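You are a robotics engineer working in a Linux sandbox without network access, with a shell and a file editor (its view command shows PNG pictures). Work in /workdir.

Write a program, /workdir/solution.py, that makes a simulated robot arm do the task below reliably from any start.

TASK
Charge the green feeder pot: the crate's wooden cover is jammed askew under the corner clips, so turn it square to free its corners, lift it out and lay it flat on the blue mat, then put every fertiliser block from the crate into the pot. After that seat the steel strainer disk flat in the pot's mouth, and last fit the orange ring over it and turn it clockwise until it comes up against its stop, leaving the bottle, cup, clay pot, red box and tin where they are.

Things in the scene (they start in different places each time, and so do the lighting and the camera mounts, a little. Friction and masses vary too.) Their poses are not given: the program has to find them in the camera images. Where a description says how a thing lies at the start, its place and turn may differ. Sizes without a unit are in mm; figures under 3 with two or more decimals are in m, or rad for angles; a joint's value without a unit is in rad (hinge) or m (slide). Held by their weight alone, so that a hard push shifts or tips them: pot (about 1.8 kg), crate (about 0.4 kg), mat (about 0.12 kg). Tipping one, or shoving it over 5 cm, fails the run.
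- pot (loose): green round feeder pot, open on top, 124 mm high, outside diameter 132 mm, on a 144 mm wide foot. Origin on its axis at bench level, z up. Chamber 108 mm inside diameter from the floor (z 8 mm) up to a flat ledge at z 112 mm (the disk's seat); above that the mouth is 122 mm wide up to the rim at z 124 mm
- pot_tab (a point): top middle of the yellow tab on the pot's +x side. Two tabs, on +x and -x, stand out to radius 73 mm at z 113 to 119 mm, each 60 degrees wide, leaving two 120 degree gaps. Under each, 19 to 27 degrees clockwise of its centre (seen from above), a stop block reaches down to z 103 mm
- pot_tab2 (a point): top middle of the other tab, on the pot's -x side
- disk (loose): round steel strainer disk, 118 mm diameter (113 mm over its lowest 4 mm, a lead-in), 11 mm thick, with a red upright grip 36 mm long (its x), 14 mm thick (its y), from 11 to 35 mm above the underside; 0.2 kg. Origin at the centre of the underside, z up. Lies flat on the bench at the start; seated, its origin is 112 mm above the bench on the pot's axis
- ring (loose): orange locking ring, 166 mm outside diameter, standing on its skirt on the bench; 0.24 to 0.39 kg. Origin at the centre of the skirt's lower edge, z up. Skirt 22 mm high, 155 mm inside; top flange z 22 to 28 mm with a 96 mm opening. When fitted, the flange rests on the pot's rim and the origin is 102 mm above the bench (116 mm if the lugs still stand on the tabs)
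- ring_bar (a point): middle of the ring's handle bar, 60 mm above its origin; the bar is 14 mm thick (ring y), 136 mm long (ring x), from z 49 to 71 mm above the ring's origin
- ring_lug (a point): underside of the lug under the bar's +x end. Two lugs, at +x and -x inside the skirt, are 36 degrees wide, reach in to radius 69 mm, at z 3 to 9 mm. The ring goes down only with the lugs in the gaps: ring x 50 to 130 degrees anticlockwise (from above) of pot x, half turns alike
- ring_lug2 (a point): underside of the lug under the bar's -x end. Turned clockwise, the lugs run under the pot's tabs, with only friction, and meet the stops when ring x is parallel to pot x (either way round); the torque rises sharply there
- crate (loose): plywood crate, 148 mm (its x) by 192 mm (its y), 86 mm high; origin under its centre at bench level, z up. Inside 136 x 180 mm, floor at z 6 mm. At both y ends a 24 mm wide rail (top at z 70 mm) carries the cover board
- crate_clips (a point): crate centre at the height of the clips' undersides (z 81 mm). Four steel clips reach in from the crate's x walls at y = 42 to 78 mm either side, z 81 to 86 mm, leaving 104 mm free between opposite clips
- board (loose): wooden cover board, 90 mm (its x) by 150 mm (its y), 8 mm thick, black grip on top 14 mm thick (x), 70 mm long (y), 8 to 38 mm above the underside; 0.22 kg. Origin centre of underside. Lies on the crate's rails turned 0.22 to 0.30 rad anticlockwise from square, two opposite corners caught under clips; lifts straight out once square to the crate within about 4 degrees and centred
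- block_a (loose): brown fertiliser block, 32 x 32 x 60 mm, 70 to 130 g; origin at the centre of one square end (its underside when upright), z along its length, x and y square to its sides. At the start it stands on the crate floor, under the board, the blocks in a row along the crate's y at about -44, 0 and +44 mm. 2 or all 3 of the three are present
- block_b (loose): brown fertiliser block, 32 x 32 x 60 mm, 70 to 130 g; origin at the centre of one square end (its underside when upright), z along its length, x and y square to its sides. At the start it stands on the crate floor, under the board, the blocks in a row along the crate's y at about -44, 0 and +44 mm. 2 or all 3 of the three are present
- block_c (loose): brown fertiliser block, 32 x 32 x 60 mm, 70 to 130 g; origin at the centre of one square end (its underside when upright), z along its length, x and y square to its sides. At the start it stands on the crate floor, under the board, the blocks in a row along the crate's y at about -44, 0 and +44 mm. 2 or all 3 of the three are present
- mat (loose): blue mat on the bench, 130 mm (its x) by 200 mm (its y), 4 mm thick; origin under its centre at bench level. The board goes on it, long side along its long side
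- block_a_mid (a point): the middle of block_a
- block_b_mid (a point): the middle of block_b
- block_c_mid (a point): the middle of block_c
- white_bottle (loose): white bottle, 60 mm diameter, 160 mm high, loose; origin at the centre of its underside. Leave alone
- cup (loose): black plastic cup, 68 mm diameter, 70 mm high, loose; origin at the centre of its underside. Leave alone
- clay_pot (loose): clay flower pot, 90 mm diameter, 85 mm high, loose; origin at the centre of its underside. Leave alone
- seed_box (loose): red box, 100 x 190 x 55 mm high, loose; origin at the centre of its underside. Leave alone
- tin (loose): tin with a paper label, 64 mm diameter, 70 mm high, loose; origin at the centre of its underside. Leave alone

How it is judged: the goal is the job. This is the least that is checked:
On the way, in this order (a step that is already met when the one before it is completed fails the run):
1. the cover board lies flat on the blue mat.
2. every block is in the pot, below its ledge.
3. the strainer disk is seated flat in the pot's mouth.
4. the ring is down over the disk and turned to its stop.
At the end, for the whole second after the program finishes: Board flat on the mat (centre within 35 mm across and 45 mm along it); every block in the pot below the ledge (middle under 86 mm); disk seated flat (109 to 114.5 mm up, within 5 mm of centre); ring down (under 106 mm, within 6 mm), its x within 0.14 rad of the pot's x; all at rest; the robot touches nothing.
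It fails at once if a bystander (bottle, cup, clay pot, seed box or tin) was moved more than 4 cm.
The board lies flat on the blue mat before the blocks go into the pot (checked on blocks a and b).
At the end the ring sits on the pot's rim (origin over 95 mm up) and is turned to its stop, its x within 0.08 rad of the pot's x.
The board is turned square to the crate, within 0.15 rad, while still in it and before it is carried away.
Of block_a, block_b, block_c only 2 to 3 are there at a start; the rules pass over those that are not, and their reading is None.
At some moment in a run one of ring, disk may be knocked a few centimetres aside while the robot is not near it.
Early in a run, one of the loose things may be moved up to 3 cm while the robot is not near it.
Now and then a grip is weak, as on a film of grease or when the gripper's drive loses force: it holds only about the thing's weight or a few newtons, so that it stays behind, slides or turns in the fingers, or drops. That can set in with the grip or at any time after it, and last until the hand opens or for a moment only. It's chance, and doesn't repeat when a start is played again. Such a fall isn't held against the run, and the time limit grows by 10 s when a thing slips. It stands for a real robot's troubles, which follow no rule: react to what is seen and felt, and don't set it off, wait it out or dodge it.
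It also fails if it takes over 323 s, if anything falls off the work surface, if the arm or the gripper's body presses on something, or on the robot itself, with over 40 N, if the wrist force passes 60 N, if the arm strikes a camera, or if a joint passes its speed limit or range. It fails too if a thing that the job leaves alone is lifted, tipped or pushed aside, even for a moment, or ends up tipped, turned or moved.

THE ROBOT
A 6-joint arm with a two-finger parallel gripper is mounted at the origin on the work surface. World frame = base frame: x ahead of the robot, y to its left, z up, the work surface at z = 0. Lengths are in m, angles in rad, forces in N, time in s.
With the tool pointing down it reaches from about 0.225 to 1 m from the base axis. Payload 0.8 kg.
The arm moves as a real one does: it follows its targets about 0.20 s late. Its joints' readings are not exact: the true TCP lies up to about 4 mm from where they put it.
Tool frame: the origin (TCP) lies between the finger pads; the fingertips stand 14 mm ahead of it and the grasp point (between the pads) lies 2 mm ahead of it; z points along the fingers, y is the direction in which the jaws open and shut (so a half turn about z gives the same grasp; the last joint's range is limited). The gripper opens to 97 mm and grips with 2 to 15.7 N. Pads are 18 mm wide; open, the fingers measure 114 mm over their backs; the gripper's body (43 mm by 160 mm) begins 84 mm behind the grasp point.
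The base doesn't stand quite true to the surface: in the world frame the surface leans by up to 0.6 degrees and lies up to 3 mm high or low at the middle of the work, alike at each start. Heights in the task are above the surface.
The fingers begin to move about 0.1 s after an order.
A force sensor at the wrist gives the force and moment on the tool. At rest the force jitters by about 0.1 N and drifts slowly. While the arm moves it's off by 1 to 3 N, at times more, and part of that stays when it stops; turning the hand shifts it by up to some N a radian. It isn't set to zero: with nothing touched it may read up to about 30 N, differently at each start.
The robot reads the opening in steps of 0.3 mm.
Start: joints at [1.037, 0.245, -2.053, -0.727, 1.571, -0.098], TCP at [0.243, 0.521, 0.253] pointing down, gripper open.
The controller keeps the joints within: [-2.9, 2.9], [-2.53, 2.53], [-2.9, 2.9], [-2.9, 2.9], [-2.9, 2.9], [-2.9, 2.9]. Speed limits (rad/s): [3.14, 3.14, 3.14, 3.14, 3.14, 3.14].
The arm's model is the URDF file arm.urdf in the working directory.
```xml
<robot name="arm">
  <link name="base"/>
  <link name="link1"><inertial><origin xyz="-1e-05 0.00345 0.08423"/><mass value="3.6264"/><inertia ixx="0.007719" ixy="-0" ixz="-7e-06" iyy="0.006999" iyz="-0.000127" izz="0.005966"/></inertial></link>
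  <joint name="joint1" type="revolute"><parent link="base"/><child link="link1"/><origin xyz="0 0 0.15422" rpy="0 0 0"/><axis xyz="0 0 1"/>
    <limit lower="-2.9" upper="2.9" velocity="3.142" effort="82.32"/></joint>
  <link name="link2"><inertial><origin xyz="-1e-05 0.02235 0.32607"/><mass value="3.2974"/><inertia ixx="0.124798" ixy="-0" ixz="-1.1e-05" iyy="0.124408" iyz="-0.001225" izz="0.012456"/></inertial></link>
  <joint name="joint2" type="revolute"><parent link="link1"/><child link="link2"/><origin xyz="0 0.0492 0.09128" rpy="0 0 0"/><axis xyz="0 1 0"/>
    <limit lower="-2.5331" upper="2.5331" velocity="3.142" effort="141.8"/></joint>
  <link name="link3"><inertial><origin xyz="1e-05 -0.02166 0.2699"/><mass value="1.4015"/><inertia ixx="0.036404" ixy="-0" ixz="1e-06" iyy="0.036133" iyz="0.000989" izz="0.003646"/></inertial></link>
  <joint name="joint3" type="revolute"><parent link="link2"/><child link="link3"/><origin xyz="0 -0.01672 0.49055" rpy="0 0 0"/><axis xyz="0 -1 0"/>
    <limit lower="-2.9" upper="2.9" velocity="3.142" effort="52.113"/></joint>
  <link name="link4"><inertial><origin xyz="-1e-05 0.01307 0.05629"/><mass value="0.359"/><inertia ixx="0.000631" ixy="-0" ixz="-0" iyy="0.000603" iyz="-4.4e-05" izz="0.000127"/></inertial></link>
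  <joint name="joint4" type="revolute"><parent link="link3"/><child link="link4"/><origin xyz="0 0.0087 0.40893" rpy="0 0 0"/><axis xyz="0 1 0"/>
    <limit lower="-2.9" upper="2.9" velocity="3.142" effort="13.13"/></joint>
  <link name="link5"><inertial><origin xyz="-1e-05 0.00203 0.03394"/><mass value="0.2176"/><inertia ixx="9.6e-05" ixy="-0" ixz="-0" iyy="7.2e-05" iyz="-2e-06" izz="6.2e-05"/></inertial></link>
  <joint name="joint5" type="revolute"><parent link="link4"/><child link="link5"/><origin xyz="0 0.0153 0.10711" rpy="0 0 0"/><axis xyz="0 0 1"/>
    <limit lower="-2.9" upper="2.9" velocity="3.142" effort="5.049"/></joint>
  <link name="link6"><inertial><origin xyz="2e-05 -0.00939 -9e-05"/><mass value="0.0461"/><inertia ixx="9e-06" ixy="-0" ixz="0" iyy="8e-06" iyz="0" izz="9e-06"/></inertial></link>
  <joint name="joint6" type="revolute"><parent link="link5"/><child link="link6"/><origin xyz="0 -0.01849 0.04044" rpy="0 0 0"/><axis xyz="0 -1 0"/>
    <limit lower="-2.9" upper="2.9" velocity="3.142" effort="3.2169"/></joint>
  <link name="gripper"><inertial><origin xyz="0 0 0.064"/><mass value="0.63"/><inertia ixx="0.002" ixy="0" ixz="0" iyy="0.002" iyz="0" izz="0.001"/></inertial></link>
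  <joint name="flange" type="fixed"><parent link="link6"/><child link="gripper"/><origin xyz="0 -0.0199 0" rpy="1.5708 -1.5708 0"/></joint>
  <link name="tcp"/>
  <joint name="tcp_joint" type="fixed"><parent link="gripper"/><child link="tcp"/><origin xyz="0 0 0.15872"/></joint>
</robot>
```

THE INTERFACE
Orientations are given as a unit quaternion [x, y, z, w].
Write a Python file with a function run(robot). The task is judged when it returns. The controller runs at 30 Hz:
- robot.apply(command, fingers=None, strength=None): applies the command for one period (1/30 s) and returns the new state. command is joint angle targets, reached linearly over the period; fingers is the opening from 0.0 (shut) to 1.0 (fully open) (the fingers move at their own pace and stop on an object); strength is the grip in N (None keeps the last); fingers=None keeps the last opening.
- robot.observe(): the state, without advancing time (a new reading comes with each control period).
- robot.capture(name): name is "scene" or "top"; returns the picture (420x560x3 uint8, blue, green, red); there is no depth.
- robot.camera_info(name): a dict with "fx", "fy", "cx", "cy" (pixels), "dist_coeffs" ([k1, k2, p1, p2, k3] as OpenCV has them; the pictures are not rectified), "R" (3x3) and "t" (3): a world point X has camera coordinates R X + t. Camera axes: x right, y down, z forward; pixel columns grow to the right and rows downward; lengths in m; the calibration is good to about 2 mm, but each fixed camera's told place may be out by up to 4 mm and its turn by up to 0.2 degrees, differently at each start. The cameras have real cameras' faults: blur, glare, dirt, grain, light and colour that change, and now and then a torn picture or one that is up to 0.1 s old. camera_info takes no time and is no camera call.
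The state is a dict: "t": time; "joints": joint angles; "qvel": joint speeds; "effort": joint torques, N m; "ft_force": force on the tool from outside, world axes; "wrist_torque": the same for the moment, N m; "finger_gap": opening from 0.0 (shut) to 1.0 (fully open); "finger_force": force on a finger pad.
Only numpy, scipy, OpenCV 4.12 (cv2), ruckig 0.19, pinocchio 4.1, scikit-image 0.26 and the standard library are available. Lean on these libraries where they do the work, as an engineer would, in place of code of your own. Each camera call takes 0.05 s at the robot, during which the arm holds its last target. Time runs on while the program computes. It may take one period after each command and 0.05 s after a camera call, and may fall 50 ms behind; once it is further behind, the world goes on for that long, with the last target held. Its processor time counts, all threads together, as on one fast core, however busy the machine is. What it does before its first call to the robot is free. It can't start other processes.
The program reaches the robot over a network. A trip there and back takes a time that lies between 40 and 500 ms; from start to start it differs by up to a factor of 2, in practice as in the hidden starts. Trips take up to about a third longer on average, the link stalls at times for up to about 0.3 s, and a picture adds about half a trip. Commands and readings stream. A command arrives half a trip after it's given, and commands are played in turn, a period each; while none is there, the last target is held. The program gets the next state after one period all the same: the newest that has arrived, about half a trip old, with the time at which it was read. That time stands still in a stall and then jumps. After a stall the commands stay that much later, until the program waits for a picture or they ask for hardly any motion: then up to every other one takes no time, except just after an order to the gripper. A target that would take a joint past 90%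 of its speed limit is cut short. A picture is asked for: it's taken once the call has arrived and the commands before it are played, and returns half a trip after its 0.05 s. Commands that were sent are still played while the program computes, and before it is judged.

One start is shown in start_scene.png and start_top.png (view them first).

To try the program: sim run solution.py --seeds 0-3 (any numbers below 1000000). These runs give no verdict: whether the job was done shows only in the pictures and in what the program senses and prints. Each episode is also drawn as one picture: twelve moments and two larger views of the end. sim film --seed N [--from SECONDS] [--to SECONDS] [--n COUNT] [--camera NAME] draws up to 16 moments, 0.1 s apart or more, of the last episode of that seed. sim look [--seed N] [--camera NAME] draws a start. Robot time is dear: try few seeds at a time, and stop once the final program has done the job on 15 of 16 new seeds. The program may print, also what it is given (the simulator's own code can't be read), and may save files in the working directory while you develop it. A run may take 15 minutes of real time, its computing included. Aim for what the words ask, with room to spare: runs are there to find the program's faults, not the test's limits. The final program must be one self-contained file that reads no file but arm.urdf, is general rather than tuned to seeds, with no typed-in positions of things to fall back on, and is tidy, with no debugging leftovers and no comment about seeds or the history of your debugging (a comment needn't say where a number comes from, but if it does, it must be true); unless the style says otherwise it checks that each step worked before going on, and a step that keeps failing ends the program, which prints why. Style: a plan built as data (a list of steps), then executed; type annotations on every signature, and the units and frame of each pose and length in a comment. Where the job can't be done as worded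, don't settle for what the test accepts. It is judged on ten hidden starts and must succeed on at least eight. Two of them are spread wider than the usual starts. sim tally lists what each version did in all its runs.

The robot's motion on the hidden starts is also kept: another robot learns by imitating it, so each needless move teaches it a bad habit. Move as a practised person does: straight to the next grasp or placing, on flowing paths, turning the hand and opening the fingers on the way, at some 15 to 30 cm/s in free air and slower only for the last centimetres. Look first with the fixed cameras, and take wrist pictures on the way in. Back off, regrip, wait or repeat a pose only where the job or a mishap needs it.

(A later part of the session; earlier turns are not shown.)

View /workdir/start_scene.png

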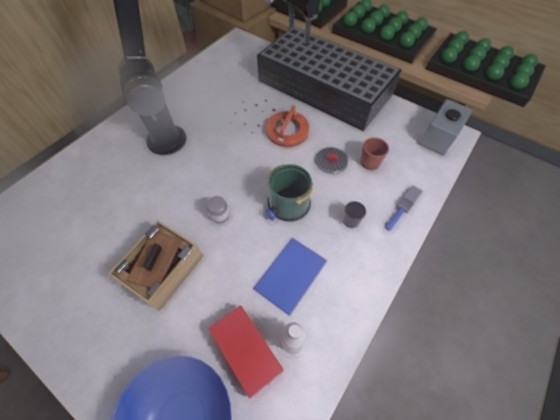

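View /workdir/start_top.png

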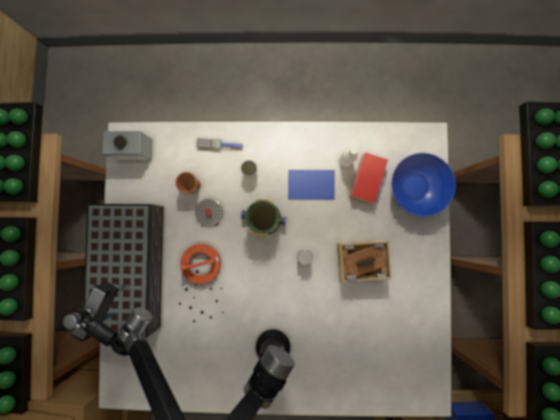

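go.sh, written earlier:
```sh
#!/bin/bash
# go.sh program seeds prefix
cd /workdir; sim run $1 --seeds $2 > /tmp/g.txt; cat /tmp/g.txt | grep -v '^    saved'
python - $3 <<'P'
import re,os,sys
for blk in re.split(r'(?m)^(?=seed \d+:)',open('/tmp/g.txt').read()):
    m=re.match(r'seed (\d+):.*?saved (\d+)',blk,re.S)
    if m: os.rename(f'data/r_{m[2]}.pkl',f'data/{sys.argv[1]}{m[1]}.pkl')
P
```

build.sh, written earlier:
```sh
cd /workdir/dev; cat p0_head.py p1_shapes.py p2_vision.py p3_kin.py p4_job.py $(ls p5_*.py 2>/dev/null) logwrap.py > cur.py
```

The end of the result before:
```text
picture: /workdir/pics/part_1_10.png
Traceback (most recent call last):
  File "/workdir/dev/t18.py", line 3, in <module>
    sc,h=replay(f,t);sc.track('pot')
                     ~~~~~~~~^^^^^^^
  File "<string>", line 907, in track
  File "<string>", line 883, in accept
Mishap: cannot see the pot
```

```bash
cd /workdir; cat dev/p0_head.py dev/p1_shapes.py dev/p2_vision.py
```

```bash
cd /workdir; cat dev/p3_kin.py dev/p4_job.py
```

```bash
cd /workdir; head -c 29000 dev/p5_task.py
```

```bash
cd /workdir; tail -c +29001 dev/p5_task.py; cat dev/logwrap.py dev/build.sh dev/go.sh dev/t18.py dev/vt.py; sim tally
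```

```text
"""Charge the feeder pot: cover board to the mat, blocks into the pot, disk seated, ring locked.

Things are found by drawing their models into the two fixed cameras' pictures and adjusting the
poses until drawing and picture agree. The gripper's body is measured in the same way whenever
the hand stands still, which ties both cameras to the arm's own readings.

Units are m, rad, N, N m and s. A pose is [x, y, z, yaw, tilt_x, tilt_y] in the world (base)
frame: a turn by yaw about z, then a lean by the rotation vector (tilt_x, tilt_y, 0). The hand's
pose is that of its grasp point, with x along the pads, y across the jaws and z up the fingers.
"""
from __future__ import annotations

from collections import deque
from dataclasses import dataclass, replace
from typing import Any, Callable, Optional, Sequence

import cv2
import numpy as np
import pinocchio as pin

cv2.setNumThreads(1)

Array = np.ndarray
Colour = tuple[float, float, float]  # blue, green, red, as a share of the bench's brightness
X, Y, Z, YAW = 0, 1, 2, 3
TILT = slice(4, 6)


class Mishap(Exception):
    """Something went wrong in a step; a fresh look and another try may mend it."""


# ------------------------------------------------------------------------------------ poses

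def pose(x: float = 0.0, y: float = 0.0, z: float = 0.0, yaw: float = 0.0) -> Array:
    """A level pose (m, rad)."""
    return np.array([x, y, z, yaw, 0.0, 0.0])


def rotation(p: Array) -> Array:
    """The rotation matrix of a pose."""
    return pin.exp3(np.array([p[4], p[5], 0.0])) @ pin.exp3(np.array([0.0, 0.0, p[YAW]]))


def wrap(angle: float, period: float = 2 * np.pi) -> float:
    """The angle (rad) nearest zero among those a whole number of periods apart."""
    return (angle + period / 2) % period - period / 2


def to_pose(position: Array, turn: Array, near_yaw: float) -> Array:
    """The pose of a position (m) and rotation matrix, its yaw within half a turn of near_yaw."""
    tilt = np.array([-turn[1, 2], turn[0, 2], 0.0])
    tilt /= np.sinc(np.arccos(np.clip(turn[2, 2], -1.0, 1.0)) / np.pi)
    level = pin.exp3(-tilt) @ turn
    yaw = near_yaw + wrap(np.arctan2(level[1, 0], level[0, 0]) - near_yaw)
    return np.r_[position, yaw, tilt[:2]]


def compose(frame: Array, local: Array) -> Array:
    """The world pose of a pose given in another pose's frame."""
    turn = rotation(frame)
    return to_pose(frame[:3] + turn @ local[:3], turn @ rotation(local), frame[YAW] + local[YAW])


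def relative(frame: Array, p: Array) -> Array:
    """A world pose as seen in another pose's frame."""
    back = rotation(frame).T
    return to_pose(back @ (p[:3] - frame[:3]), back @ rotation(p), p[YAW] - frame[YAW])


def placed(points: Array, frame: Array) -> Array:
    """Points (m) given in a pose's frame, in the world frame."""
    return points @ rotation(frame).T + frame[:3]


def patch(half_x: float, half_y: float, count: int = 7) -> Array:
    """A grid of points (m) that covers a level rectangle about the origin."""
    xs, ys = np.linspace(-half_x, half_x, count), np.linspace(-half_y, half_y, count)
    return np.stack(np.meshgrid(xs, ys, 0.0), axis=-1).reshape(-1, 3)


def at_height(p: Array, z: float) -> Array:
    """The same pose at the world height z (m)."""
    return np.r_[p[:2], z, p[3:]]


def apart(a: Array, b: Array) -> float:
    """The horizontal distance (m) between two poses."""
    return float(np.hypot(a[X] - b[X], a[Y] - b[Y]))


# ----------------------------------------------------------------------------------- shapes

GREEN, DARK_GREEN, YELLOW = (0.33, 0.43, 0.27), (0.16, 0.21, 0.14), (0.35, 0.65, 0.8)
BLUE, ORANGE, RED = (0.85, 0.42, 0.29), (0.27, 0.44, 0.98), (0.3, 0.3, 0.85)
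STEEL, BLACK, GREY = (0.9, 0.9, 0.9), (0.2, 0.2, 0.2), (0.55, 0.55, 0.55)
PLYWOOD, SHADED_PLYWOOD, WOOD = (0.48, 0.68, 0.83), (0.3, 0.41, 0.5), (0.32, 0.44, 0.66)
BROWN = (0.33, 0.38, 0.47)


class Shape:
    """A thing's visible faces, in its own frame. Builders take mm; faces are kept in m.

    Faces of one material that face alike share a paint, whose colour is learnt from the picture.
    Seen from above, drawing faces in the order of their `levels` hides what should be hidden.
    """

    def __init__(self, key_height: float, period: float = np.pi) -> None:
        self.key_height = key_height / 1000  # m above the origin: where most of what is seen lies
        self.period = period                 # rad: the turn after which it looks the same
        self.paints: list[tuple[Colour, str]] = []
        self.corners = np.zeros((0, 3))
        self.normals = np.zeros((0, 3))
        self.levels = np.zeros(0)
        self.starts = [0]
        self.paint_of: list[int] = []

    def face(self, corners: Array, normal: Sequence[float], level: float, colour: Colour,
             side: str) -> Shape:
        """Adds one flat face (corners and level in mm)."""
        if (colour, side) not in self.paints:
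            self.paints.append((colour, side))
        self.paint_of.append(self.paints.index((colour, side)))
        self.corners = np.vstack([self.corners, corners / 1000])
        self.normals = np.vstack([self.normals, normal])
        self.levels = np.append(self.levels, level / 1000)
        self.starts.append(len(self.corners))
        return self

    def top(self, outline: Array, z: float, colour: Colour, hole: Optional[Array] = None) -> Shape:
        """Adds an upward face at height z (mm), with or without a hole."""
        if hole is not None:
            outline = np.vstack([outline, outline[:1], hole[:1], hole[::-1]])
        return self.face(np.c_[outline, np.full(len(outline), z)], (0, 0, 1), z + 0.1, colour, "top")

    def walls(self, outline: Array, low: float, high: float, colour: Colour,
              inward: bool = False) -> Shape:
        """Adds the upright faces along an anticlockwise outline, from low to high (mm)."""
        for i, (a, b) in enumerate(zip(outline, np.roll(outline, -1, axis=0))):
            normal = np.array([b[1] - a[1], a[0] - b[0], 0.0]) * (-1 if inward else 1)
            side = f"{'inner' if inward else 'outer'} {i % 2 if len(outline) == 4 else ''}"
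            corners = np.array([[*a, low], [*b, low], [*b, high], [*a, high]], float)
            self.face(corners, normal, low + 0.2 if inward else high, colour, side)
        return self

    def prism(self, outline: Array, low: float, high: float, colour: Colour) -> Shape:
        """Adds a solid with the given outline, from low to high (mm)."""
        return self.walls(outline, low, high, colour).top(outline, high, colour)


def rectangle(size_x: float, size_y: float, x: float = 0.0, y: float = 0.0) -> Array:
    """An anticlockwise rectangle about (x, y), in mm."""
    return np.array([[1, 1], [-1, 1], [-1, -1], [1, -1]]) * [size_x / 2, size_y / 2] + [x, y]


def arc(radius: float, start: float = 0.0, stop: float = 345.0, count: int = 24) -> Array:
    """Points on a circle (mm) between two angles (degrees); by default the whole circle."""
    angles = np.radians(np.linspace(start, stop, count))
    return radius * np.c_[np.cos(angles), np.sin(angles)]


def pot_shape() -> Shape:
    """The feeder pot, with the blue taps on its y sides."""
    shape = Shape(120).prism(arc(72), 0, 8, BLACK).top(arc(54), 8.1, BLACK)
    shape.walls(arc(66), 8, 30, GREEN).walls(arc(66), 30, 113, GREEN).walls(arc(66), 113, 124, GREEN)
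    shape.walls(arc(54), 8.1, 50, DARK_GREEN, inward=True).walls(arc(54), 50, 112, DARK_GREEN, inward=True)
    shape.top(arc(61), 112, GREEN, arc(54))
    shape.walls(arc(61), 112, 124, DARK_GREEN, inward=True).top(arc(66), 124, GREEN, arc(61))
    for sign in (1, -1):
        shape.prism(sign * np.vstack([arc(73, -30, 30, 5), arc(66, 30, -30, 5)]), 113, 119, YELLOW)
        shape.prism(sign * rectangle(22, 18, 0, 75), 22, 40, BLACK)
        shape.prism(sign * rectangle(32, 12, 0, 89), 22, 40, BLUE)
    return shape


def ring_shape() -> Shape:
    """The locking ring with its handle bar on two posts."""
    shape = Shape(30).walls(arc(83), 0, 28, ORANGE).walls(arc(48), 22, 28, ORANGE, inward=True)
    shape.top(arc(83), 28, ORANGE, arc(48))
    bar = (0.28, 0.45, 1.0)
    for sign in (1, -1):
        shape.top(rectangle(8, 20, sign * 73), 28.1, STEEL).walls(rectangle(14, 14, sign * 61), 28, 49, bar)
    return shape.prism(rectangle(136, 14), 49, 71, bar)


def crate_shape() -> Shape:
    """The crate with its rails and clips."""
    outside, inside = rectangle(148, 192), rectangle(136, 180)
    shape = Shape(80).top(inside, 6, SHADED_PLYWOOD).walls(inside, 6, 86, SHADED_PLYWOOD, inward=True)
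    shape.walls(outside, 0, 85.5, PLYWOOD).top(outside, 85.5, PLYWOOD, inside)
    for y in (1, -1):
        shape.top(rectangle(136, 24, 0, y * 78), 70, (0.42, 0.6, 0.78))
        for x in (1, -1):
            shape.prism(rectangle(18, 36, x * 61, y * 60), 81, 86, STEEL)
    return shape


def hand_shape() -> Shape:
    """The gripper's body, above the grasp point: a grey box with black ends."""
    return Shape(130).prism(rectangle(41, 158), 92, 162.5, BLACK).top(rectangle(41, 148), 162.6, GREY)


SHAPES = {
    "pot": pot_shape(),
    "ring": ring_shape(),
    "crate": crate_shape(),
    "disk": Shape(30).prism(arc(59), 2, 11, STEEL).prism(rectangle(36, 14), 11, 35, RED),
    "board": Shape(10).prism(rectangle(90, 150), 0, 8, WOOD).prism(rectangle(14, 70), 8, 38, BLACK),
    "mat": Shape(4).face(np.c_[rectangle(130, 200), np.full(4, 4)], (0, 0, 1), -50, BLUE, "top"),
    "block": Shape(55, np.pi / 2).prism(rectangle(32, 32), 0, 60, BROWN),
    "lying block": Shape(28).prism(rectangle(60, 32), 0, 32, BROWN),
    "hand": hand_shape(),
}


@dataclass
class Body:
    """A shape at a pose (world frame; m, rad)."""
    name: str
    pose: Array

    @property
    def shape(self) -> Shape:
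        """Its model."""
        return SHAPES[self.name]

    def corners(self) -> Array:
        """The corners of all its faces (m, world frame)."""
        return placed(self.shape.corners, self.pose)

    def landmark(self) -> Array:
        """The point (m, world frame) about which most of what is seen of it lies."""
        return placed(np.array([0.0, 0.0, self.shape.key_height]), self.pose)

    def clearance(self, points: Array) -> float:
        """The least distance (m) from world points to its box, seen from above; negative inside."""
        local = np.abs((points - self.pose[:3]) @ rotation(self.pose))[:, :2]
        beyond = local - np.abs(self.shape.corners[:, :2]).max(axis=0)
        return float((np.linalg.norm(beyond.clip(0), axis=1) + beyond.max(axis=1).clip(None, 0)).min())


# ----------------------------------------------------------------------------------- vision

FINE = 4   # drawn points per pixel, each way
TILE = 10  # pixels: the side of the squares within which a paint has one colour
SEARCH_CELL = 0.005                          # m
SEARCH_AREA = ((0.1, 1.0), (-0.7, 0.7))      # m, world x and y: the bench within the arm's reach

CAMERA_ERROR = np.repeat([0.003, 0.0025], 3)  # m and rad: how far a camera's told pose may be out


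class Camera:
    """A fixed camera."""

    def __init__(self, info: dict[str, Any]) -> None:
        self.focal = np.array([info["fx"], info["fy"]])
        self.centre = np.array([info["cx"], info["cy"]])
        self.distortion = np.asarray(info["dist_coeffs"], float)
        self.told = pin.SE3(np.asarray(info["R"], float), np.asarray(info["t"], float))
        self.correct(np.zeros(6))

    @property
    def position(self) -> Array:
        """Where the camera is (m, world frame)."""
        return -self.turn.T @ self.shift

    def project(self, points: Array) -> Array:
        """The pixels of world points (m)."""
        local = points @ self.turn.T + self.shift
        x, y = local[..., 0] / local[..., 2], local[..., 1] / local[..., 2]
        k1, k2, p1, p2, k3 = self.distortion
        r2 = x * x + y * y
        radial = 1 + r2 * (k1 + r2 * (k2 + r2 * k3))
        bent = (x * radial + 2 * p1 * x * y + p2 * (r2 + 2 * x * x),
                y * radial + 2 * p2 * x * y + p1 * (r2 + 2 * y * y))
        return np.stack(bent, axis=-1) * self.focal + self.centre

    def correct(self, correction: Array) -> None:
        """Sets the camera's pose to the told one moved by a twist, in units of CAMERA_ERROR."""
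        moved = pin.exp6(correction * CAMERA_ERROR) * self.told
        self.correction, self.turn, self.shift = correction, moved.rotation, moved.translation

    def sensitivity(self, point: Array) -> Array:
        """How far (m, world x and y) a point seems to move for each unit of correction it lacks."""
        present, pixel = self.correction, self.project(point)
        by_place = (self.project(point + np.eye(3)[:2] * 0.001) - pixel).T / 0.001
        by_correction = []
        for step in np.eye(6):
            self.correct(present + step)
            by_correction.append(self.project(point) - pixel)
        self.correct(present)
        return np.linalg.solve(by_place, np.transpose(by_correction))


class Calibration:
    """Corrects the cameras so that they agree with each other and with the arm."""

    def __init__(self, cameras: Sequence[Camera]) -> None:
        self.cameras = list(cameras)
        self.rows = np.zeros((0, 6 * len(cameras)))
        self.values = np.zeros(0)

    def add(self, point: Array, signs: dict[Camera, float], offset: Array, error: float) -> None:
        """Takes in a sighting near a world point (m), good to `error` (m), and corrects the cameras.

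        `offset` (m, world x and y) is the sum, with the given signs, of how far from its true
        place each camera saw the point.
        """
        rows = np.hstack([signs.get(camera, 0.0) * camera.sensitivity(point) for camera in self.cameras])
        corrections = np.concatenate([camera.correction for camera in self.cameras])
        self.rows = np.vstack([self.rows, rows / error])
        self.values = np.append(self.values, (offset + rows @ corrections) / error)
        weights = np.ones(len(self.values))
        for _ in range(5):
            weighted = self.rows.T * weights
            corrections = np.linalg.solve(weighted @ self.rows + np.eye(len(corrections)), weighted @ self.values)
            weights = 1 / (1 + ((self.values - self.rows @ corrections) / 2) ** 2)
        for camera, correction in zip(self.cameras, np.split(corrections, len(self.cameras))):
            camera.correct(correction)


@dataclass
class View:
    """One picture, with the pixels that the arm's links and the hand cover."""
    camera: Camera
    image: Array       # as a share of the bench's colour
    arm_mask: Array
    hand_mask: Array
    blur: float        # pixels

    def sample(self, points: Array) -> tuple[Array, Array]:
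        """The colours at a grid of world points (m), and 1 where the robot does not hide them."""
        pixels = self.camera.project(points).astype(np.float32)
        hidden = cv2.remap(self.arm_mask | self.hand_mask, pixels, None, cv2.INTER_NEAREST, borderValue=1)
< truncated lines 335-351 >
...every: int = 1) -> Array:
    """The world points (m) of the search area at height z."""
    xs, ys = (np.arange(low, high, SEARCH_CELL * every) for low, high in SEARCH_AREA)
    return np.stack([*np.meshgrid(xs, ys, indexing="ij"), np.full((len(xs), len(ys)), z)], axis=-1)


def balance(picture: Array, camera: Camera) -> Array:
    """A picture divided by the bench's colour in it."""
    pixels = camera.project(search_grid(0.0, every=4)).astype(np.float32)
    samples = cv2.remap(picture, pixels, None, cv2.INTER_NEAREST).reshape(-1, 3)
    bench = np.median(samples[samples[:, 1] >= np.percentile(samples[:, 1], 35)], axis=0)
    return picture.astype(np.float32) / np.maximum(bench, 1).astype(np.float32)


class Window:
    """The part of a view round one body, into which it and its neighbours are drawn."""

    def __init__(self, view: View, body: Body, others: Sequence[Body], margin: int) -> None:
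        self.view, self.name = view, body.name
        outline = view.camera.project(body.corners())
        size = np.array(view.image.shape[1::-1])
        self.low = np.clip(outline.min(axis=0).astype(int) - margin, 0, size - TILE)
        tiles = (np.minimum(outline.max(axis=0).astype(int) + margin + TILE, size) - self.low) // TILE
        self.columns, self.rows = np.maximum(tiles, 1) * TILE
        crop = self.crop = np.s_[self.low[1]:self.low[1] + self.rows, self.low[0]:self.low[0] + self.columns]
        self.image = view.image[crop]
        self.clear = 1.0 - (view.arm_mask[crop] | (view.hand_mask[crop] & (body.name != "hand")))
        self.own = len(body.shape.paints)
        self.nominal = [(1.0, 1.0, 1.0)] + [colour for colour, _ in body.shape.paints]
        self.fixed_faces: list[tuple[float, int, Array]] = []
        for other in others:
            pixels = view.camera.project(other.corners()) - self.low
            if (pixels.max(axis=0) > 0).all() and (pixels.min(axis=0) < (self.columns, self.rows)).all():
                self.fixed_faces += self.faces(other, len(self.nominal))
                self.nominal += [colour for colour, _ in other.shape.paints]
        row, column = np.indices((self.rows, self.columns))
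        self.tile_of = (row // TILE * (self.columns // TILE) + column // TILE).ravel()
        self.pixel_of = (row * self.columns + column).repeat(FINE, axis=0).repeat(FINE, axis=1).ravel()

    def faces(self, body: Body, first_paint: int) -> list[tuple[float, int, Array]]:
        """Level, paint and outline (in 16ths of a drawn point) of the faces turned to the camera."""
        shape, corners, camera = body.shape, body.corners(), self.view.camera
        points = np.rint(((camera.project(corners) - self.low + 0.5) * FINE - 0.5) * 16).astype(np.int32)
        facing = (shape.normals @ rotation(body.pose).T) * (camera.position - corners[shape.starts[:-1]])
        levels = (shape.levels + body.pose[Z]).tolist()
        return [(levels[i], first_paint + shape.paint_of[i], points[shape.starts[i]:shape.starts[i + 1]])
                for i in np.flatnonzero(facing.sum(axis=1) > 0).tolist()]

    def draw(self, p: Array) -> Array:
        """The paint at each drawn point with the body at pose p; 0 is the background."""
        canvas = np.zeros((self.rows * FINE, self.columns * FINE), np.uint8)
        faces = self.fixed_faces + self.faces(Body(self.name, p), 1)
        for _, paint, outline in sorted(faces, key=lambda face: face[0]):
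            if len(outline) == 4:
                cv2.fillConvexPoly(canvas, outline, paint, cv2.LINE_8, 4)
            else:
                cv2.fillPoly(canvas, [outline], paint, cv2.LINE_8, 4)
        return canvas.ravel()

    def shares(self, p: Array, blur: float) -> Array:
        """Each paint's share in each pixel, blurred by `blur` pixels."""
        paints = len(self.nominal)
        counts = np.bincount(self.pixel_of * paints + self.draw(p), minlength=self.tile_of.size * paints)
        return self.soften(counts.reshape(self.rows, self.columns, paints), blur)

    def soften(self, counts: Array, blur: float) -> Array:
        """Sums over drawn points turned into blurred pixel means."""
        return cv2.GaussianBlur(counts.astype(np.float32) / FINE ** 2, (int(2 * blur + 0.7) * 2 + 1,) * 2, blur)

    def tiled(self, values: Array) -> Array:
        """Pixel values regrouped as (tile, pixel, channel)."""
        blocks = values.reshape(self.rows // TILE, TILE, self.columns // TILE, TILE, -1)
        return blocks.swapaxes(1, 2).reshape(-1, TILE * TILE, blocks.shape[-1])

    def equations(self, p: Array, steps: Array, extra_blur: float) -> tuple[Array, Array]:
        """The normal equations for moving p by multiples of the given pose steps.

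        The paints' colours are solved for tile by tile, so shadows and glare do little harm.
        """
        blur = float(np.hypot(self.view.blur, extra_blur))
        shares = self.tiled(self.shares(p, blur))
        image = self.tiled(cv2.GaussianBlur(self.image, (0, 0), extra_blur) if extra_blur else self.image)
        clear = self.tiled(self.clear).astype(np.float32)
        pull = np.eye(len(self.nominal), dtype=np.float32) * (3.0 if extra_blur else 0.3)
        weight = clear
        for _ in range(2):
            weighted = (shares * weight).swapaxes(1, 2)
            gram, moments = weighted @ shares, weighted @ image
            overall = np.linalg.solve(gram.sum(axis=0) + pull, moments.sum(axis=0) + pull @ np.float32(self.nominal))
            inverse = np.linalg.inv(gram + pull)
            colours = inverse @ (moments + pull @ overall)
            miss = image - shares @ colours
            square = (miss * miss).sum(axis=2, keepdims=True)
            near = (shares[..., 1:self.own + 1].sum(axis=2, keepdims=True) > 0.05) & (clear > 0)
            if near.sum() < 10:
                return np.zeros((len(steps), len(steps))), np.zeros(len(steps))
            variance = float(np.median(square[near])) + 3e-4
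            weight = clear / (1 + square / (9 * variance))
        self.debug = (shares @ colours, overall, variance, float((np.log1p(square / .01) * clear).sum()))
        slopes = np.concatenate([self.change(p - step, p + step, colours) for step in steps], axis=2)
        slopes = self.tiled(self.soften(slopes / 2, blur))
        unexplained = slopes - shares @ (inverse @ (weighted @ slopes))
        left = (slopes * weight).reshape(-1, len(steps), 3).swapaxes(0, 1).reshape(len(steps), -1)
        right = unexplained.reshape(-1, len(steps), 3).swapaxes(0, 1).reshape(len(steps), -1)
        noise = 6 * variance * blur ** 2  # neighbouring pixels' errors go together
        return left @ right.T / noise, left @ miss.ravel() / noise

    def change(self, before: Array, after: Array, colours: Array) -> Array:
        """How the drawing changes between two poses, summed over each pixel's drawn points."""
        old, new = self.draw(before), self.draw(after)
        moved = np.flatnonzero(old != new)
        pixels = self.pixel_of[moved]
        tiles = self.tile_of[pixels]
        gain = colours[tiles, new[moved]] - colours[tiles, old[moved]]
        sums = np.bincount((pixels[:, None] * 3 + np.arange(3)).ravel(), gain.ravel(), self.tile_of.size * 3)
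        return sums.reshape(self.rows, self.columns, 3)

    def in_sight(self, p: Array) -> float:
        """The share of the body at pose p that the robot does not hide."""
        paints = self.draw(p)
        pixels = self.pixel_of[(paints > 0) & (paints <= self.own)]
        return float(self.clear.ravel()[pixels].sum() / (len(pixels) + 1))

    def misfit(self, p: Array) -> float:
        """The colour that a drawing at p leaves unexplained; light and shade count for little."""
        clear = self.clear.reshape(-1, 1)
        shares, image = self.shares(p, self.view.blur).reshape(len(clear), -1) * clear, self.image.reshape(-1, 3) * clear
        colours = np.linalg.solve(shares.T @ shares + np.eye(len(self.nominal)), shares.T @ image + self.nominal)
        miss = image - shares @ colours
        return float(((miss - 0.8 * miss.mean(axis=1, keepdims=True)) ** 2).sum())

    def own_share(self, p: Array) -> Array:
        """The body's share in each pixel that the robot does not hide."""
        return self.shares(p, self.view.blur)[..., 1:self.own + 1].sum(axis=2) * self.clear

    def likeness(self, p: Array) -> tuple[float, float]:
        """How well the picture's tints match the model's at p (-1 to 1), and the pixels in sight."""
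        shares = self.shares(p, self.view.blur)
        own = shares[..., 1:self.own + 1].sum(axis=2)
        near = (cv2.dilate(own, np.ones((3, 3))) > 0.2) & (self.clear > 0)
        model, seen = tint(shares[near] @ np.float32(self.nominal)), tint(self.image[near])
        norm = np.sqrt((model ** 2).sum() * ((seen ** 2).sum() + 1e-3 * len(seen))) + 1e-9
        return float((model * seen).sum() / norm), float((own * self.clear).sum())


def fit(views: Sequence[View], body: Body, spread: Sequence[float], others: Sequence[Body] = (),
        rough: bool = False, doubt: float = 0.001) -> Array:
    """The pose at which a body's drawing best matches the views.

    `spread` says how far each part of body.pose may be out (m, rad; 0 holds it fixed; x and y are
    always free). Each view may be out by `doubt` (m). A rough start is first drawn in on
    blurred pictures.
    """
    free = np.flatnonzero(spread)
    reach = np.linalg.norm(body.shape.corners[:, :2], axis=1).max()
    steps = np.diag(np.repeat([0.0015, 0.002 / reach], 3))[free]
    doubts = np.full(2 * len(views), doubt)
    prior = np.diag(np.r_[steps.sum(axis=1) / np.asarray(spread)[free], steps[0, 0] / doubts] ** 2)
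    unknowns = np.zeros(len(prior))  # in steps: the pose's free parts, then each view's x and y shift
    picks = [np.eye(len(free), len(prior)) for _ in views]
    for i, pick in enumerate(picks):
        pick[[0, 1], len(free) + 2 * i + np.arange(2)] = 1
    for extra_blur, rounds, enough in [(1.5, 6, 0.8)] * rough + [(0.0, 5, 0.25)]:
        start = Body(body.name, body.pose + unknowns[:len(free)] @ steps)
        windows = [Window(view, start, others, 7 if extra_blur else 4) for view in views]
        for _ in range(rounds):
            matrix, vector = prior.copy(), -prior @ unknowns
            for window, pick in zip(windows, picks):
                a, b = window.equations(body.pose + pick @ unknowns @ steps, steps, extra_blur)
                matrix += pick.T @ a @ pick
                vector += pick.T @ b
            move = np.linalg.solve(matrix, vector)
            unknowns += move / max(1.0, np.abs(move).max() / 5)
            if np.abs(move).max() < enough:
                break
    return body.pose + unknowns[:len(free)] @ steps


def best_yaw(views: Sequence[View], body: Body, others: Sequence[Body] = ()) -> Array:
    """The body's pose with the yaw, out of a coarse set, that looks most like the views."""
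    windows = [Window(view, body, others, 6) for view in views]
    turned = [np.r_[body.pose[:3], yaw, body.pose[TILT]] for yaw in YAWS[body.name]]
    return min(turned, key=lambda p: sum(window.misfit(p) for window in windows))


def likeness(views: Sequence[View], body: Body, others: Sequence[Body] = ()) -> float:
    """How well the views show the body at its pose: near 1 if it is there, 0 if it is hidden."""
    scores, pixels = np.array([Window(view, body, others, 3).likeness(body.pose) for view in views]).T
    return float(scores @ pixels / (pixels.sum() + 5))


def plan_view(name: str, yaw: float) -> tuple[Array, Array]:
    """A shape's tints from straight above, in search cells, and the cells on or next to it."""
    shape = SHAPES[name]
    half = int(np.linalg.norm(shape.corners[:, :2], axis=1).max() / SEARCH_CELL) + 4
    canvas = np.ones(((2 * half + 1) * 3,) * 2 + (3,), np.float32)
    points = np.rint(Body(name, pose(yaw=yaw)).corners()[:, 1::-1] / SEARCH_CELL * 3 + 3 * half + 1).astype(np.int32)
    for i in np.argsort(shape.levels):
        if shape.normals[i, 2] > 0:
            cv2.fillPoly(canvas, [points[shape.starts[i]:shape.starts[i + 1]]], shape.paints[shape.paint_of[i]][0])
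    small = cv2.resize(canvas, (2 * half + 1,) * 2, interpolation=cv2.INTER_AREA)
    near = cv2.dilate((small.min(axis=2) < 0.99).astype(np.float32), cv2.getStructuringElement(cv2.MORPH_ELLIPSE, (5, 5)))
    return tint(cv2.GaussianBlur(small, (0, 0), 0.7)), near


YAWS = {name: np.arange(0, shape.period - 0.01, np.pi / 18) for name, shape in SHAPES.items()}
TEMPLATES = {name: tuple(map(np.array, zip(*[plan_view(name, yaw) for yaw in YAWS[name]]))) for name in SHAPES}


def candidates(views: Sequence[View], name: str, z: float, near: Optional[Array] = None,
               radius: float = 0.06, count: int = 6) -> list[tuple[float, Array]]:
    """Likely poses of a thing standing at height z (m), best first, each with its score.

    The whole bench is searched, or the part within `radius` (m) of the pose `near`.
    """
    templates, supports = TEMPLATES[name]
    half = templates.shape[1] // 2
    grid = search_grid(z + SHAPES[name].key_height)
    if near is not None:
        cells = np.arange(-half - int(radius / SEARCH_CELL), half + int(radius / SEARCH_CELL) + 1) * SEARCH_CELL
        grid = np.stack(np.meshgrid(near[X] + cells, near[Y] + cells, grid[0, 0, 2:], indexing="ij"), axis=-1)[:, :, 0]
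    total, seen = 0.0, 0.0
    for view in views:
        colours, clear = view.sample(grid)
        total = total + tint(colours) * clear[..., None]
        seen = seen + clear
    tints, seen = total / np.maximum(seen, 1)[..., None], np.minimum(seen, 1)
    energy = (tints ** 2).sum(axis=2) + np.float32(0.002)
    mean = templates.mean(axis=0)
    rough = cv2.matchTemplate(tints, mean, cv2.TM_CCORR) / np.sqrt(
        cv2.matchTemplate(energy, supports.mean(axis=0), cv2.TM_CCORR))
    found = []
    for _ in range(count):
        i, j = np.unravel_index(rough.argmax(), rough.shape)
        if rough[i, j] <= 0:
            break
        cv2.circle(rough, (int(j), int(i)), half, 0.0, -1)
        i, j = max(i - 3, 0), max(j - 3, 0)
        area = np.s_[i:i + 2 * half + 7, j:j + 2 * half + 7]
        scores = overlaps(tints[area], templates) / np.sqrt(
            overlaps(energy[area], supports) * (overlaps(seen[area], (templates ** 2).sum(axis=3))
                                                 + 0.2 * (mean ** 2).sum()))
        di, dj, k = np.unravel_index(scores.argmax(), scores.shape)
        found.append((float(scores.max()), pose(*grid[i + di + half, j + dj + half, :2], z, YAWS[name][k])))
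    return sorted(found, key=lambda candidate: -candidate[0])


def overlaps(area: Array, templates: Array) -> Array:
    """The product sum of each template with each place in an area, as (row, column, template)."""
    places = np.lib.stride_tricks.sliding_window_view(area, templates.shape[1:])
    return places.reshape(*places.shape[:2], -1) @ templates.reshape(len(templates), -1).T
```

```text
# -------------------------------------------------------------------------------------- arm

MODEL = pin.buildModelFromUrdf("arm.urdf")
DATA = MODEL.createData()
TCP = MODEL.getFrameId("tcp")
TCP_TO_HAND = pin.SE3(np.diag([1.0, -1.0, -1.0]), np.array([0.0, 0.0, 0.002]))
LINK_RADII = (0.075, 0.07, 0.055, 0.028, 0.024)     # m, from each joint to the next
MOTOR_RADII = (0.07, 0.1, 0.095, 0.055, 0.03, 0.03)  # m, round each joint


def hand_pose(joints: Array, near_yaw: float) -> Array:
    """The hand's pose (world frame) at the given joint angles (rad)."""
    pin.framesForwardKinematics(MODEL, DATA, joints)
    hand = DATA.oMf[TCP] * TCP_TO_HAND
    return to_pose(hand.translation, hand.rotation, near_yaw)


def solve_joints(hand: Array, joints: Array) -> Array:
    """The joint angles (rad) near the given ones that put the hand at a pose (world frame)."""
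    goal = pin.SE3(rotation(hand), hand[:3]) * TCP_TO_HAND.inverse()
    for _ in range(3):
        pin.framesForwardKinematics(MODEL, DATA, joints)
        error = pin.log6(DATA.oMf[TCP].actInv(goal)).vector
        jacobian = pin.computeFrameJacobian(MODEL, DATA, joints, TCP, pin.LOCAL)
        joints = joints + np.linalg.solve(jacobian, error)
    return joints


def robot_masks(camera: Camera, size: tuple[int, int], joints: Array, gap: float) -> tuple[Array, Array]:
    """The pixels covered by the arm's links, and by the hand with its fingers `gap` (m) apart."""
    hand = hand_pose(joints, 0.0)
    chain = [DATA.oMi[i].translation.copy() for i in range(1, 7)]
    motors = [(chain[i], chain[i] + reach * DATA.oMi[i + 1].rotation[:, 1], radius)
              for i, reach, radius in ((2, 0.1, 0.075), (3, -0.07, 0.045))]
    wrist = [compose(hand, pose(z=z))[:3] for z in (0.17, 0.205)]
    arm_mask, hand_mask = np.zeros(size, np.uint8), np.zeros(size, np.uint8)
    ball = np.c_[arc(1.0, 0, 330, 12), np.zeros(12)] @ camera.turn

    def cover(mask: Array, points: Array) -> None:
        pixels = camera.project(points).clip(-2000, 2000)
        cv2.fillConvexPoly(mask, cv2.convexHull(np.rint(pixels).astype(np.int32)), 1)

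    for a, b, radius in [*zip(chain, chain[1:], LINK_RADII), *zip(chain, chain, MOTOR_RADII), *motors, (*wrist, 0.024)]:
        cover(arm_mask, np.vstack([a + radius * ball, b + radius * ball]))
    cover(hand_mask, Body("hand", hand).corners())
    for side in (1, -1):
        finger = [np.c_[rectangle(0.018, thick, 0, side * (gap + thick) / 2), np.full(4, z)]
                  for thick, z in ((0.008, -0.012), (0.018, 0.084))]
        cover(hand_mask, placed(np.vstack(finger), hand))
    return arm_mask, cv2.dilate(hand_mask, cv2.getStructuringElement(cv2.MORPH_ELLIPSE, (5, 5)))


PERIOD = 1 / 30
FULL_OPENING = 0.097  # m
GRIP_FORCE = 15.7     # N
WRIST_RANGE = 2.6     # rad, either way, for the last joint
FREE, NEAR, CLOSE = 0.28, 0.14, 0.04  # m/s: in free air, beside things, for the last centimetre
TURN_RATE = 1.6                       # rad/s
BLEND = np.hanning(15)[1:-1] / np.hanning(15).sum()  # smooths straight legs into one flowing path


def wrist_yaws(hand: Array, period: float, turn: float) -> Array:
    """The yaws (rad), whole periods from a hand pose's, from which the wrist can also turn by `turn`."""
    bearing = np.arctan2(hand[Y], hand[X])
    twists = wrap(hand[YAW] - bearing, period) + period * np.arange(-8, 9)
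    return bearing + twists[np.maximum(abs(twists), abs(twists + turn)) < WRIST_RANGE]


class Contact(Mishap):
    """The hand, or what it holds, met something."""


class Arm:
    """Streams hand poses (world frame) to the robot. Successive moves blend into each other."""

    def __init__(self, robot: Any) -> None:
        self.robot = robot
        self.state = robot.observe()
        self.joints = np.array(self.state["joints"])
        self.command = hand_pose(self.joints, self.joints[0] - self.joints[5])
        self.recent = deque([self.command] * len(BLEND), maxlen=len(BLEND))
        self.wrenches = deque([self.read_wrench()], maxlen=30)
        self.opening = FULL_OPENING           # m, as ordered
        self.held_width: Optional[float] = None  # m, while something is in the fingers
        self.gripped_at = self.command

    @property
    def goal(self) -> Array:
        """Where the moves so far lead."""
        return self.recent[-1]

    @property
    def actual(self) -> Array:
        """The hand's pose by the newest joint readings."""
        return hand_pose(self.state["joints"], self.command[YAW])

    @property
    def gap(self) -> float:
        """The fingers' opening (m) by the newest reading."""
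        return self.state["finger_gap"] * FULL_OPENING

    def read_wrench(self) -> Array:
        """The newest force (N) and moment (N m) reading, world axes, not zeroed."""
        return np.r_[self.state["ft_force"], self.state["wrist_torque"]]

    def wrench(self, count: int = 2) -> Array:
        """The mean of the newest few force and moment readings."""
        return np.mean(list(self.wrenches)[-count:], axis=0)

    def tick(self, setpoint: Array) -> None:
        """Sends one period's command."""
        self.recent.append(setpoint)
        command = BLEND @ np.array(self.recent)
        joints = solve_joints(command, self.joints)
        if (np.abs(joints) > MODEL.upperPositionLimit - 0.02).any() or np.abs(joints - self.joints).max() > 0.3:
            self.recent.extend([self.command] * len(BLEND))
            raise Mishap("the pose is out of the arm's reach")
        self.command, self.joints = command, joints
        self.state = self.robot.apply(self.joints, self.opening / FULL_OPENING, GRIP_FORCE)
        self.wrenches.append(self.read_wrench())

    def wait(self, seconds: float, touched: Optional[Callable[[], bool]] = None) -> None:
        """Keeps the goal for a while."""
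        for _ in range(round(seconds / PERIOD)):
            self.tick(self.goal)
            self.watch(touched)

    def await_fingers(self) -> None:
        """Waits until the closing fingers press on something or have met, for a second or so."""
        for _ in range(40):
            if self.state["finger_force"] > 0.9 * GRIP_FORCE or self.gap < 0.002:
                break
            self.tick(self.goal)

    def move(self, goal: Array, speed: float, touched: Optional[Callable[[], bool]] = None,
             stop: bool = False, turn_rate: float = TURN_RATE) -> None:
        """Heads straight for a pose at `speed` (m/s), and comes to rest there if `stop` is set.

        Raises Contact as soon as `touched` says so, and Mishap if the held thing is lost.
        """
        start = self.goal
        seconds = max(np.linalg.norm((goal - start)[:3]) / speed, np.linalg.norm((goal - start)[3:]) / turn_rate)
        setpoints = list(np.linspace(start, goal, max(1, round(seconds / PERIOD)) + 1)[1:])
        for setpoint in setpoints + [goal] * (len(BLEND) - 1) * stop:
            self.tick(setpoint)
            self.watch(touched)

    def watch(self, touched: Optional[Callable[[], bool]]) -> None:
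        """Ends the move on contact, on losing the load, or on a weak grip before the load is lifted."""
        if touched is not None and touched():
            self.give_way()
            raise Contact("met something on the way")
        if self.held_width is None:
            return
        if self.gap < self.held_width - 0.006:
            self.held_width = None
            self.wait(len(BLEND) * PERIOD)
            raise Mishap("it slipped out of the fingers")
        if self.state["finger_force"] < 0.5 * GRIP_FORCE and np.linalg.norm((self.command - self.gripped_at)[:3]) < 0.006:
            self.held_width = None
            self.give_way()
            raise Mishap("the grip is weak")

    def give_way(self) -> None:
        """Takes the command back to where the hand really is, which takes the load off."""
        for setpoint in np.linspace(self.command, self.actual, 3)[1:]:
            self.recent.extend([setpoint] * len(BLEND))
            self.tick(setpoint)

    def pressing(self, limit: float) -> Callable[[], bool]:
        """A test for the upward force on the hand having grown by `limit` (N) from now."""
        before = self.wrench(8)[Z]
        return lambda: self.wrench()[Z] - before > limit

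    def reachable_yaw(self, hand: Array, period: float = np.pi, turn: float = 0.0) -> float:
        """Of the yaws a period apart, the nearest one that leaves the wrist room for `turn` (rad)."""
        bearing, yaws = np.arctan2(hand[Y], hand[X]), wrist_yaws(hand, period, turn)
        return float(min(yaws, key=lambda yaw: abs(yaw - self.goal[YAW]) + 0.3 * abs(yaw - bearing)))


# ------------------------------------------------------------------------------------ scene

BENCH = np.array([-0.0085, 0.004, 0.0033])  # its plane, measured by touch: world z = BENCH . (x, y, 1), in m
BLUR = {"top": 1.15, "scene": 0.92}         # pixels

# Heights above the bench (m) of what things rest on; for the ring, of its origin when fitted.
MAT_TOP, CRATE_FLOOR, RAILS, CRATE_RIM = 0.004, 0.006, 0.07, 0.086
POT_FLOOR, RING_SEAT, DISK_SEAT, POT_RIM = 0.008, 0.102, 0.112, 0.124
RESTS = {"board": (0.0, MAT_TOP, RAILS, CRATE_RIM, POT_RIM), "disk": (0.0, MAT_TOP), "ring": (0.0, RING_SEAT)}

LEVEL = (0.02, 0.02, 0.0, 0.3, 0.0, 0.0)      # fit spreads (m, rad) for a thing that lies flat
ANYHOW = (0.02, 0.02, 0.03, 0.3, 0.15, 0.15)  # and for one that may lie on something, or lean
LEAST_LIKENESS = {"disk": 0.4, "pot": 0.5, "ring": 0.65, "crate": 0.65, "board": 0.7, "mat": 0.7}
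MOVED = 0.006  # m: a thing seen farther than this from where it was has been moved


def above_bench(p: Array, height: float = 0.0) -> Array:
    """The pose put `height` (m) above the bench and parallel to it."""
    return np.r_[p[:2], height + BENCH @ (p[X], p[Y], 1.0), p[YAW], BENCH[Y], -BENCH[X]]


def height_of(p: Array) -> float:
    """A pose's height (m) above the bench."""
    return float(p[Z] - above_bench(p)[Z])


def lean(p: Array) -> float:
    """A pose's angle (rad) from lying parallel to the bench."""
    return float(np.linalg.norm((p - above_bench(p))[TILT]))


class Scene:
    """What the cameras last showed, and where the things are believed to be."""

    def __init__(self, arm: Arm) -> None:
        self.arm = arm
        self.cameras = {name: Camera(arm.robot.camera_info(name)) for name in BLUR}
        self.calibration = Calibration(list(self.cameras.values()))
        self.doubt = 0.005  # m: how far the two cameras may disagree
        self.hand_sightings = 0
        self.views: list[View] = []
        self.things: dict[str, Body] = {}

    def __getitem__(self, name: str) -> Array:
        """A thing's last known pose (world frame)."""
        return self.things[name].pose

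    def look(self, calibrate: bool = True) -> None:
        """Takes a picture with each camera and, if the hand is still, corrects the camera by it."""
        self.views = []
        for name, camera in self.cameras.items():
            picture = self.arm.robot.capture(name)
            state = self.arm.state = self.arm.robot.observe()
            masks = robot_masks(camera, picture.shape[:2], state["joints"], self.arm.gap)
            view = View(camera, balance(picture, camera), *masks, BLUR[name])
            self.views.append(view)
            if calibrate and np.abs(state["qvel"]).max() < 0.025:
                self.sight_hand(view, Body("hand", self.arm.actual))

    def sight_hand(self, view: View, hand: Body) -> None:
        """Corrects the cameras by where a view shows the hand, if enough of it is in sight."""
        window = Window(view, hand, (), 4)
        if window.in_sight(hand.pose) < 0.4:
            return
        seen = fit([view], hand, (0.008, 0.008, 0, 0, 0, 0), rough=self.hand_sightings < 2)
        certainty = np.linalg.eigvalsh(window.equations(seen, np.eye(6)[:2] * 0.0015, 0.0)[0])[0]
        DBG(None, 'hand', (seen - hand.pose)[:2] * 1000, certainty)
        self.calibration.add(hand.landmark(), {view.camera: 1.0}, (seen - hand.pose)[:2], 0.0008 + 0.009 / max(certainty, 0.1))
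        self.hand_sightings += 1

    def tie_views(self, name: str) -> None:
        """Corrects the cameras so that both show a thing at rest in the same place."""
        body = self.things[name]
        first, second = (fit([view], body, (0.02, 0.02, 0, 0.1, 0, 0), self.others(name)) for view in self.views)
        self.calibration.add(body.landmark(), dict(zip(self.cameras.values(), (1.0, -1.0))), (first - second)[:2], 0.0008)
        self.doubt = 0.001

    def others(self, name: str) -> list[Body]:
        """All the known things but one."""
        return [body for other, body in self.things.items() if other != name]

    def in_sight(self, body: Body) -> list[float]:
        """The share of a body that the robot leaves in sight, for each view."""
        return [Window(view, body, (), 0).in_sight(body.pose) for view in self.views]

    def measure(self, name: str, guess: Array, spread: Sequence[float], rough: bool = False) -> tuple[float, Array]:
        """The likeness and the pose that come of fitting a thing from a guess."""
        others = self.others(name)
        if rough and name in ("ring", "disk"):
            guess = fit(self.views, Body(name, guess), np.multiply(spread, (1, 1, 1, 0, 1, 1)), others, True, self.doubt)
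            guess, rough = best_yaw(self.views, Body(name, guess), others), False
        found = fit(self.views, Body(name, guess), spread, others, rough, self.doubt)
        return likeness(self.views, Body(name, found), others), found

    def accept(self, name: str, results: Sequence[tuple[float, Array]]) -> Array:
        """Keeps the likeliest of some fits as the thing's pose, if it is likely enough."""
        score, found = max(results, key=lambda result: result[0], default=(0.0, pose()))
        DBG(self.arm, name, score, found)
        if score < LEAST_LIKENESS[name]:
            raise Mishap(f"cannot see the {name}")
        self.things.setdefault(name, Body(name, found)).pose = found
        return found

    def refit(self, name: str, guess: Array, spread: Sequence[float]) -> Array:
        """Measures a thing that should be at about the given pose."""
        return self.accept(name, [self.measure(name, guess, spread)])

    def find(self, name: str) -> Array:
        """Searches the whole bench for a thing that stands on it."""
        found = candidates(self.views, name, 0.0)
        guesses = [above_bench(p) for score, p in found[:3] if score > found[0][0] - 0.06]
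        return self.accept(name, [self.measure(name, p, LEVEL, rough=True) for p in guesses])

    def track(self, name: str) -> Array:
        """Finds a thing again where it stood, or a few centimetres from there."""
        last = self[name]
        stayed = self.measure(name, last, LEVEL)
        guesses = [np.r_[p[:2], last[Z], p[YAW], last[TILT]] for _, p in
                   candidates(self.views, name, last[Z], last, count=1) if apart(p, last) > 2 * MOVED]
        results = [self.measure(name, p, LEVEL, rough=True) for p in guesses]
        results = [result for result in results if apart(result[1], last) > MOVED]
        if apart(stayed[1], last) > MOVED:
            stayed = self.measure(name, stayed[1], LEVEL, rough=True)
        found = self.accept(name, results + [stayed])
        found[Z] = above_bench(found, height_of(last))[Z]
        return found

    def refresh(self, name: str) -> None:
        """Tracks a thing if it is in plain sight."""
        if max(self.in_sight(self.things[name])) > 0.7:
            self.track(name)

    def search(self, name: str, near: Array) -> Array:
        """Searches round a pose for a thing that may have fallen, and may lie on something or lean."""
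        guesses = [p for z in (0.0, 0.06, 0.115) for _, p in candidates(self.views, name, z, near, 0.25)[:3]]
        if name == "disk":  # too plain for its height to be seen well: it is on the bench or on the pot
            guesses = [above_bench(p, POT_RIM - 0.003 if apart(p, self["pot"]) < 0.09 else 0.0) for p in guesses
                       if apart(p, self["ring"]) > 0.09]
        spread = LEVEL if name == "disk" else ANYHOW
        results = [self.measure(name, p, spread, rough=True) for p in [self[name]] + guesses]
        best = max(results, key=lambda result: result[0])[1]
        for tilt in arc(0.4, 0, 270, 4) if name != "disk" or height_of(best) < 0.06 else ():
            score, leaning = self.measure(name, np.r_[best[:4], tilt], ANYHOW, rough=True)
            if 0.15 < lean(leaning) < 0.9:
                results.append((score - (0.1 if name == "disk" else 0.02), leaning))
        lowest = [height_of(np.r_[p[:2], Body(name, p).corners()[:, Z].min(), p[3:]]) for _, p in results]
        found = self.accept(name, [result for result, low in zip(results, lowest) if low > -0.012])
        rest = min(RESTS[name], key=lambda height: abs(height - height_of(found)))
        if abs(rest - height_of(found)) < 0.008 and lean(found) < 0.1:
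            found = self.refit(name, above_bench(found, rest), LEVEL)
        return found

    def fixtures(self) -> Array:
        """World points (m) on the bench that are under large dark things, which may be tall."""
        grid = search_grid(0.0)
        dark = np.all([view.sample(grid)[0].mean(axis=2) < 0.42 for view in self.views], axis=0)
        dark &= np.linalg.norm(grid - self["pot"][:3], axis=2) > 0.13
        _, labels, stats, _ = cv2.connectedComponentsWithStats(dark.astype(np.uint8))
        return grid[dark & (stats[labels, cv2.CC_STAT_AREA] * SEARCH_CELL ** 2 > 0.012)]


def mean_colour(view: View, points: Array) -> tuple[Array, float]:
    """A view's mean colour at some world points (m), and the share of them in sight."""
    colours, seen = view.sample(points[None])
    return (colours * seen[..., None]).sum(axis=(0, 1)) / (seen.sum() + 1e-6), float(seen.mean())


def plywood_colour(view: View, crate: Array) -> tuple[Array, float]:
    """The colour of the crate's plywood to both sides of the blocks, and the share in sight."""
    strips = np.vstack([patch(0.006, 0.036) + (x, 0.0, 0.066) for x in (-0.04, 0.04)])
    return mean_colour(view, placed(strips, crate))


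def block_contrast(scene: Scene, block: Array) -> float:
    """How much redder (rad of hue) than the plywood the top of a block standing at this pose looks."""
    total, weights = 0.0, 0.02
    for view, trust in zip(scene.views, (1.0, 2.0)):
        top, top_seen = mean_colour(view, placed(patch(0.009, 0.009) + (0.0, 0.0, 0.06), block))
        floor, floor_seen = plywood_colour(view, scene["crate"])
        vividness = np.clip((floor[2] - floor[0] - 0.04) / 0.12, 0, 1) ** 2  # glare washes hues out
        weight = trust * top_seen ** 4 * floor_seen * vividness
        total, weights = total + weight * float(hue(top) - hue(floor)), weights + weight
    return total / weights


def block_evidence(scene: Scene, index: int, earlier: View, contrast: float, known: Sequence[Body]) -> Array:
    """For each pixel of a view, how much (0 to 1) it looks like a block other than the known ones.

    In the crate blocks are told by hue, in the pot by redness, and elsewhere by being dark, brown
    and new since the `earlier` view.
    """
    view = scene.views[index]

    def region(points: Array) -> Array:
        hull = cv2.convexHull(np.rint(view.camera.project(points)).astype(np.int32))
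        return cv2.fillConvexPoly(np.zeros(view.image.shape[:2], np.uint8), hull, 1) > 0

    image = cv2.GaussianBlur(view.image, (0, 0), 1.0)
    tints, before = tint(image), tint(cv2.GaussianBlur(earlier.image, (0, 0), 1.0))
    brown = np.clip(tints[..., 0] / 0.07, 0, 1) * np.clip((0.9 - image.mean(axis=2)) / 0.15, 0, 1)
    new = np.maximum(np.linalg.norm((tints - before)[..., :2], axis=2) / 0.04 - 0.8, earlier.arm_mask | earlier.hand_mask)
    evidence = brown * np.clip(new, 0, 1) * (tints[..., 0] < 0.3)
    evidence[region(scene.things["crate"].corners())] = 0
    inside = region(placed(patch(0.064, 0.065, 2) + (0.0, 0.0, 0.075), scene["crate"]))
    redder = (hue(image) - hue(plywood_colour(view, scene["crate"])[0])) / contrast
    evidence[inside] = (np.clip(1.5 * redder - 0.25, 0, 1) * (image[..., 2] > image[..., 0] + 0.02))[inside]
    evidence[region(scene.things["pot"].corners())] = 0
    inside = region(placed(np.c_[arc(0.054), np.full(24, DISK_SEAT)], scene["pot"]))
    evidence[inside] = np.clip(tints[..., 0] / 0.05, 0, 1)[inside]
    for block in known:
        evidence[region(block.corners())] = 0
    return evidence.astype(np.float32)


def floor_under(scene: Scene, p: Array) -> float:
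    """The height (m) above the bench of what a block at this place would stand on."""
    floors = (("crate", CRATE_FLOOR), ("board", MAT_TOP + 0.008), ("mat", MAT_TOP))
    if apart(p, scene["pot"]) < 0.06:
        return POT_FLOOR
    return next((height for name, height in floors if scene.things[name].clearance(p[None, :3]) < 0), 0.0)


def loose_blocks(scene: Scene, earlier: Sequence[View], contrast: float, known: Sequence[Body], near: Array) -> list[Body]:
    """The blocks other than the known ones within some 25 cm of a pose, the plainest first."""
    evidence = [block_evidence(scene, i, view, contrast, known) for i, view in enumerate(earlier)]
    views = [replace(view, image=1 - share[..., None] * (1 - np.float32(BROWN))) for view, share in zip(scene.views, evidence)]
    others = [scene.things["crate"], scene.things["pot"], *known]
    found = []
    for name in ("block", "lying block"):
        for score, p in candidates(views, name, MAT_TOP, near, radius=0.25, count=6):
            if score < 0.4:
                break
            block = Body(name, above_bench(p, floor_under(scene, p)))
            block.pose = fit(views, block, (0.008, 0.008, 0, 0.2, 0, 0), others, rough=True)
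            covered = area = 0.0
            for view, share in zip(views, evidence):
                window = Window(view, block, others, 2)
                own = window.own_share(block.pose)
                covered, area = covered + (own * share[window.crop]).sum(), area + own.sum()
            DBG(None, 'cand', name, score, block.pose[:4], covered / (area + 1), covered - 0.5 * area)
            if covered > 0.5 * area + 5:
                found.append((covered - 0.5 * area, block))
    blocks: list[Body] = []
    for _, block in sorted(found, key=lambda entry: -entry[0]):
        if all(other.clearance(block.pose[None, :3]) > 0.01 for other in blocks):
            blocks.append(block)
    return blocks
```

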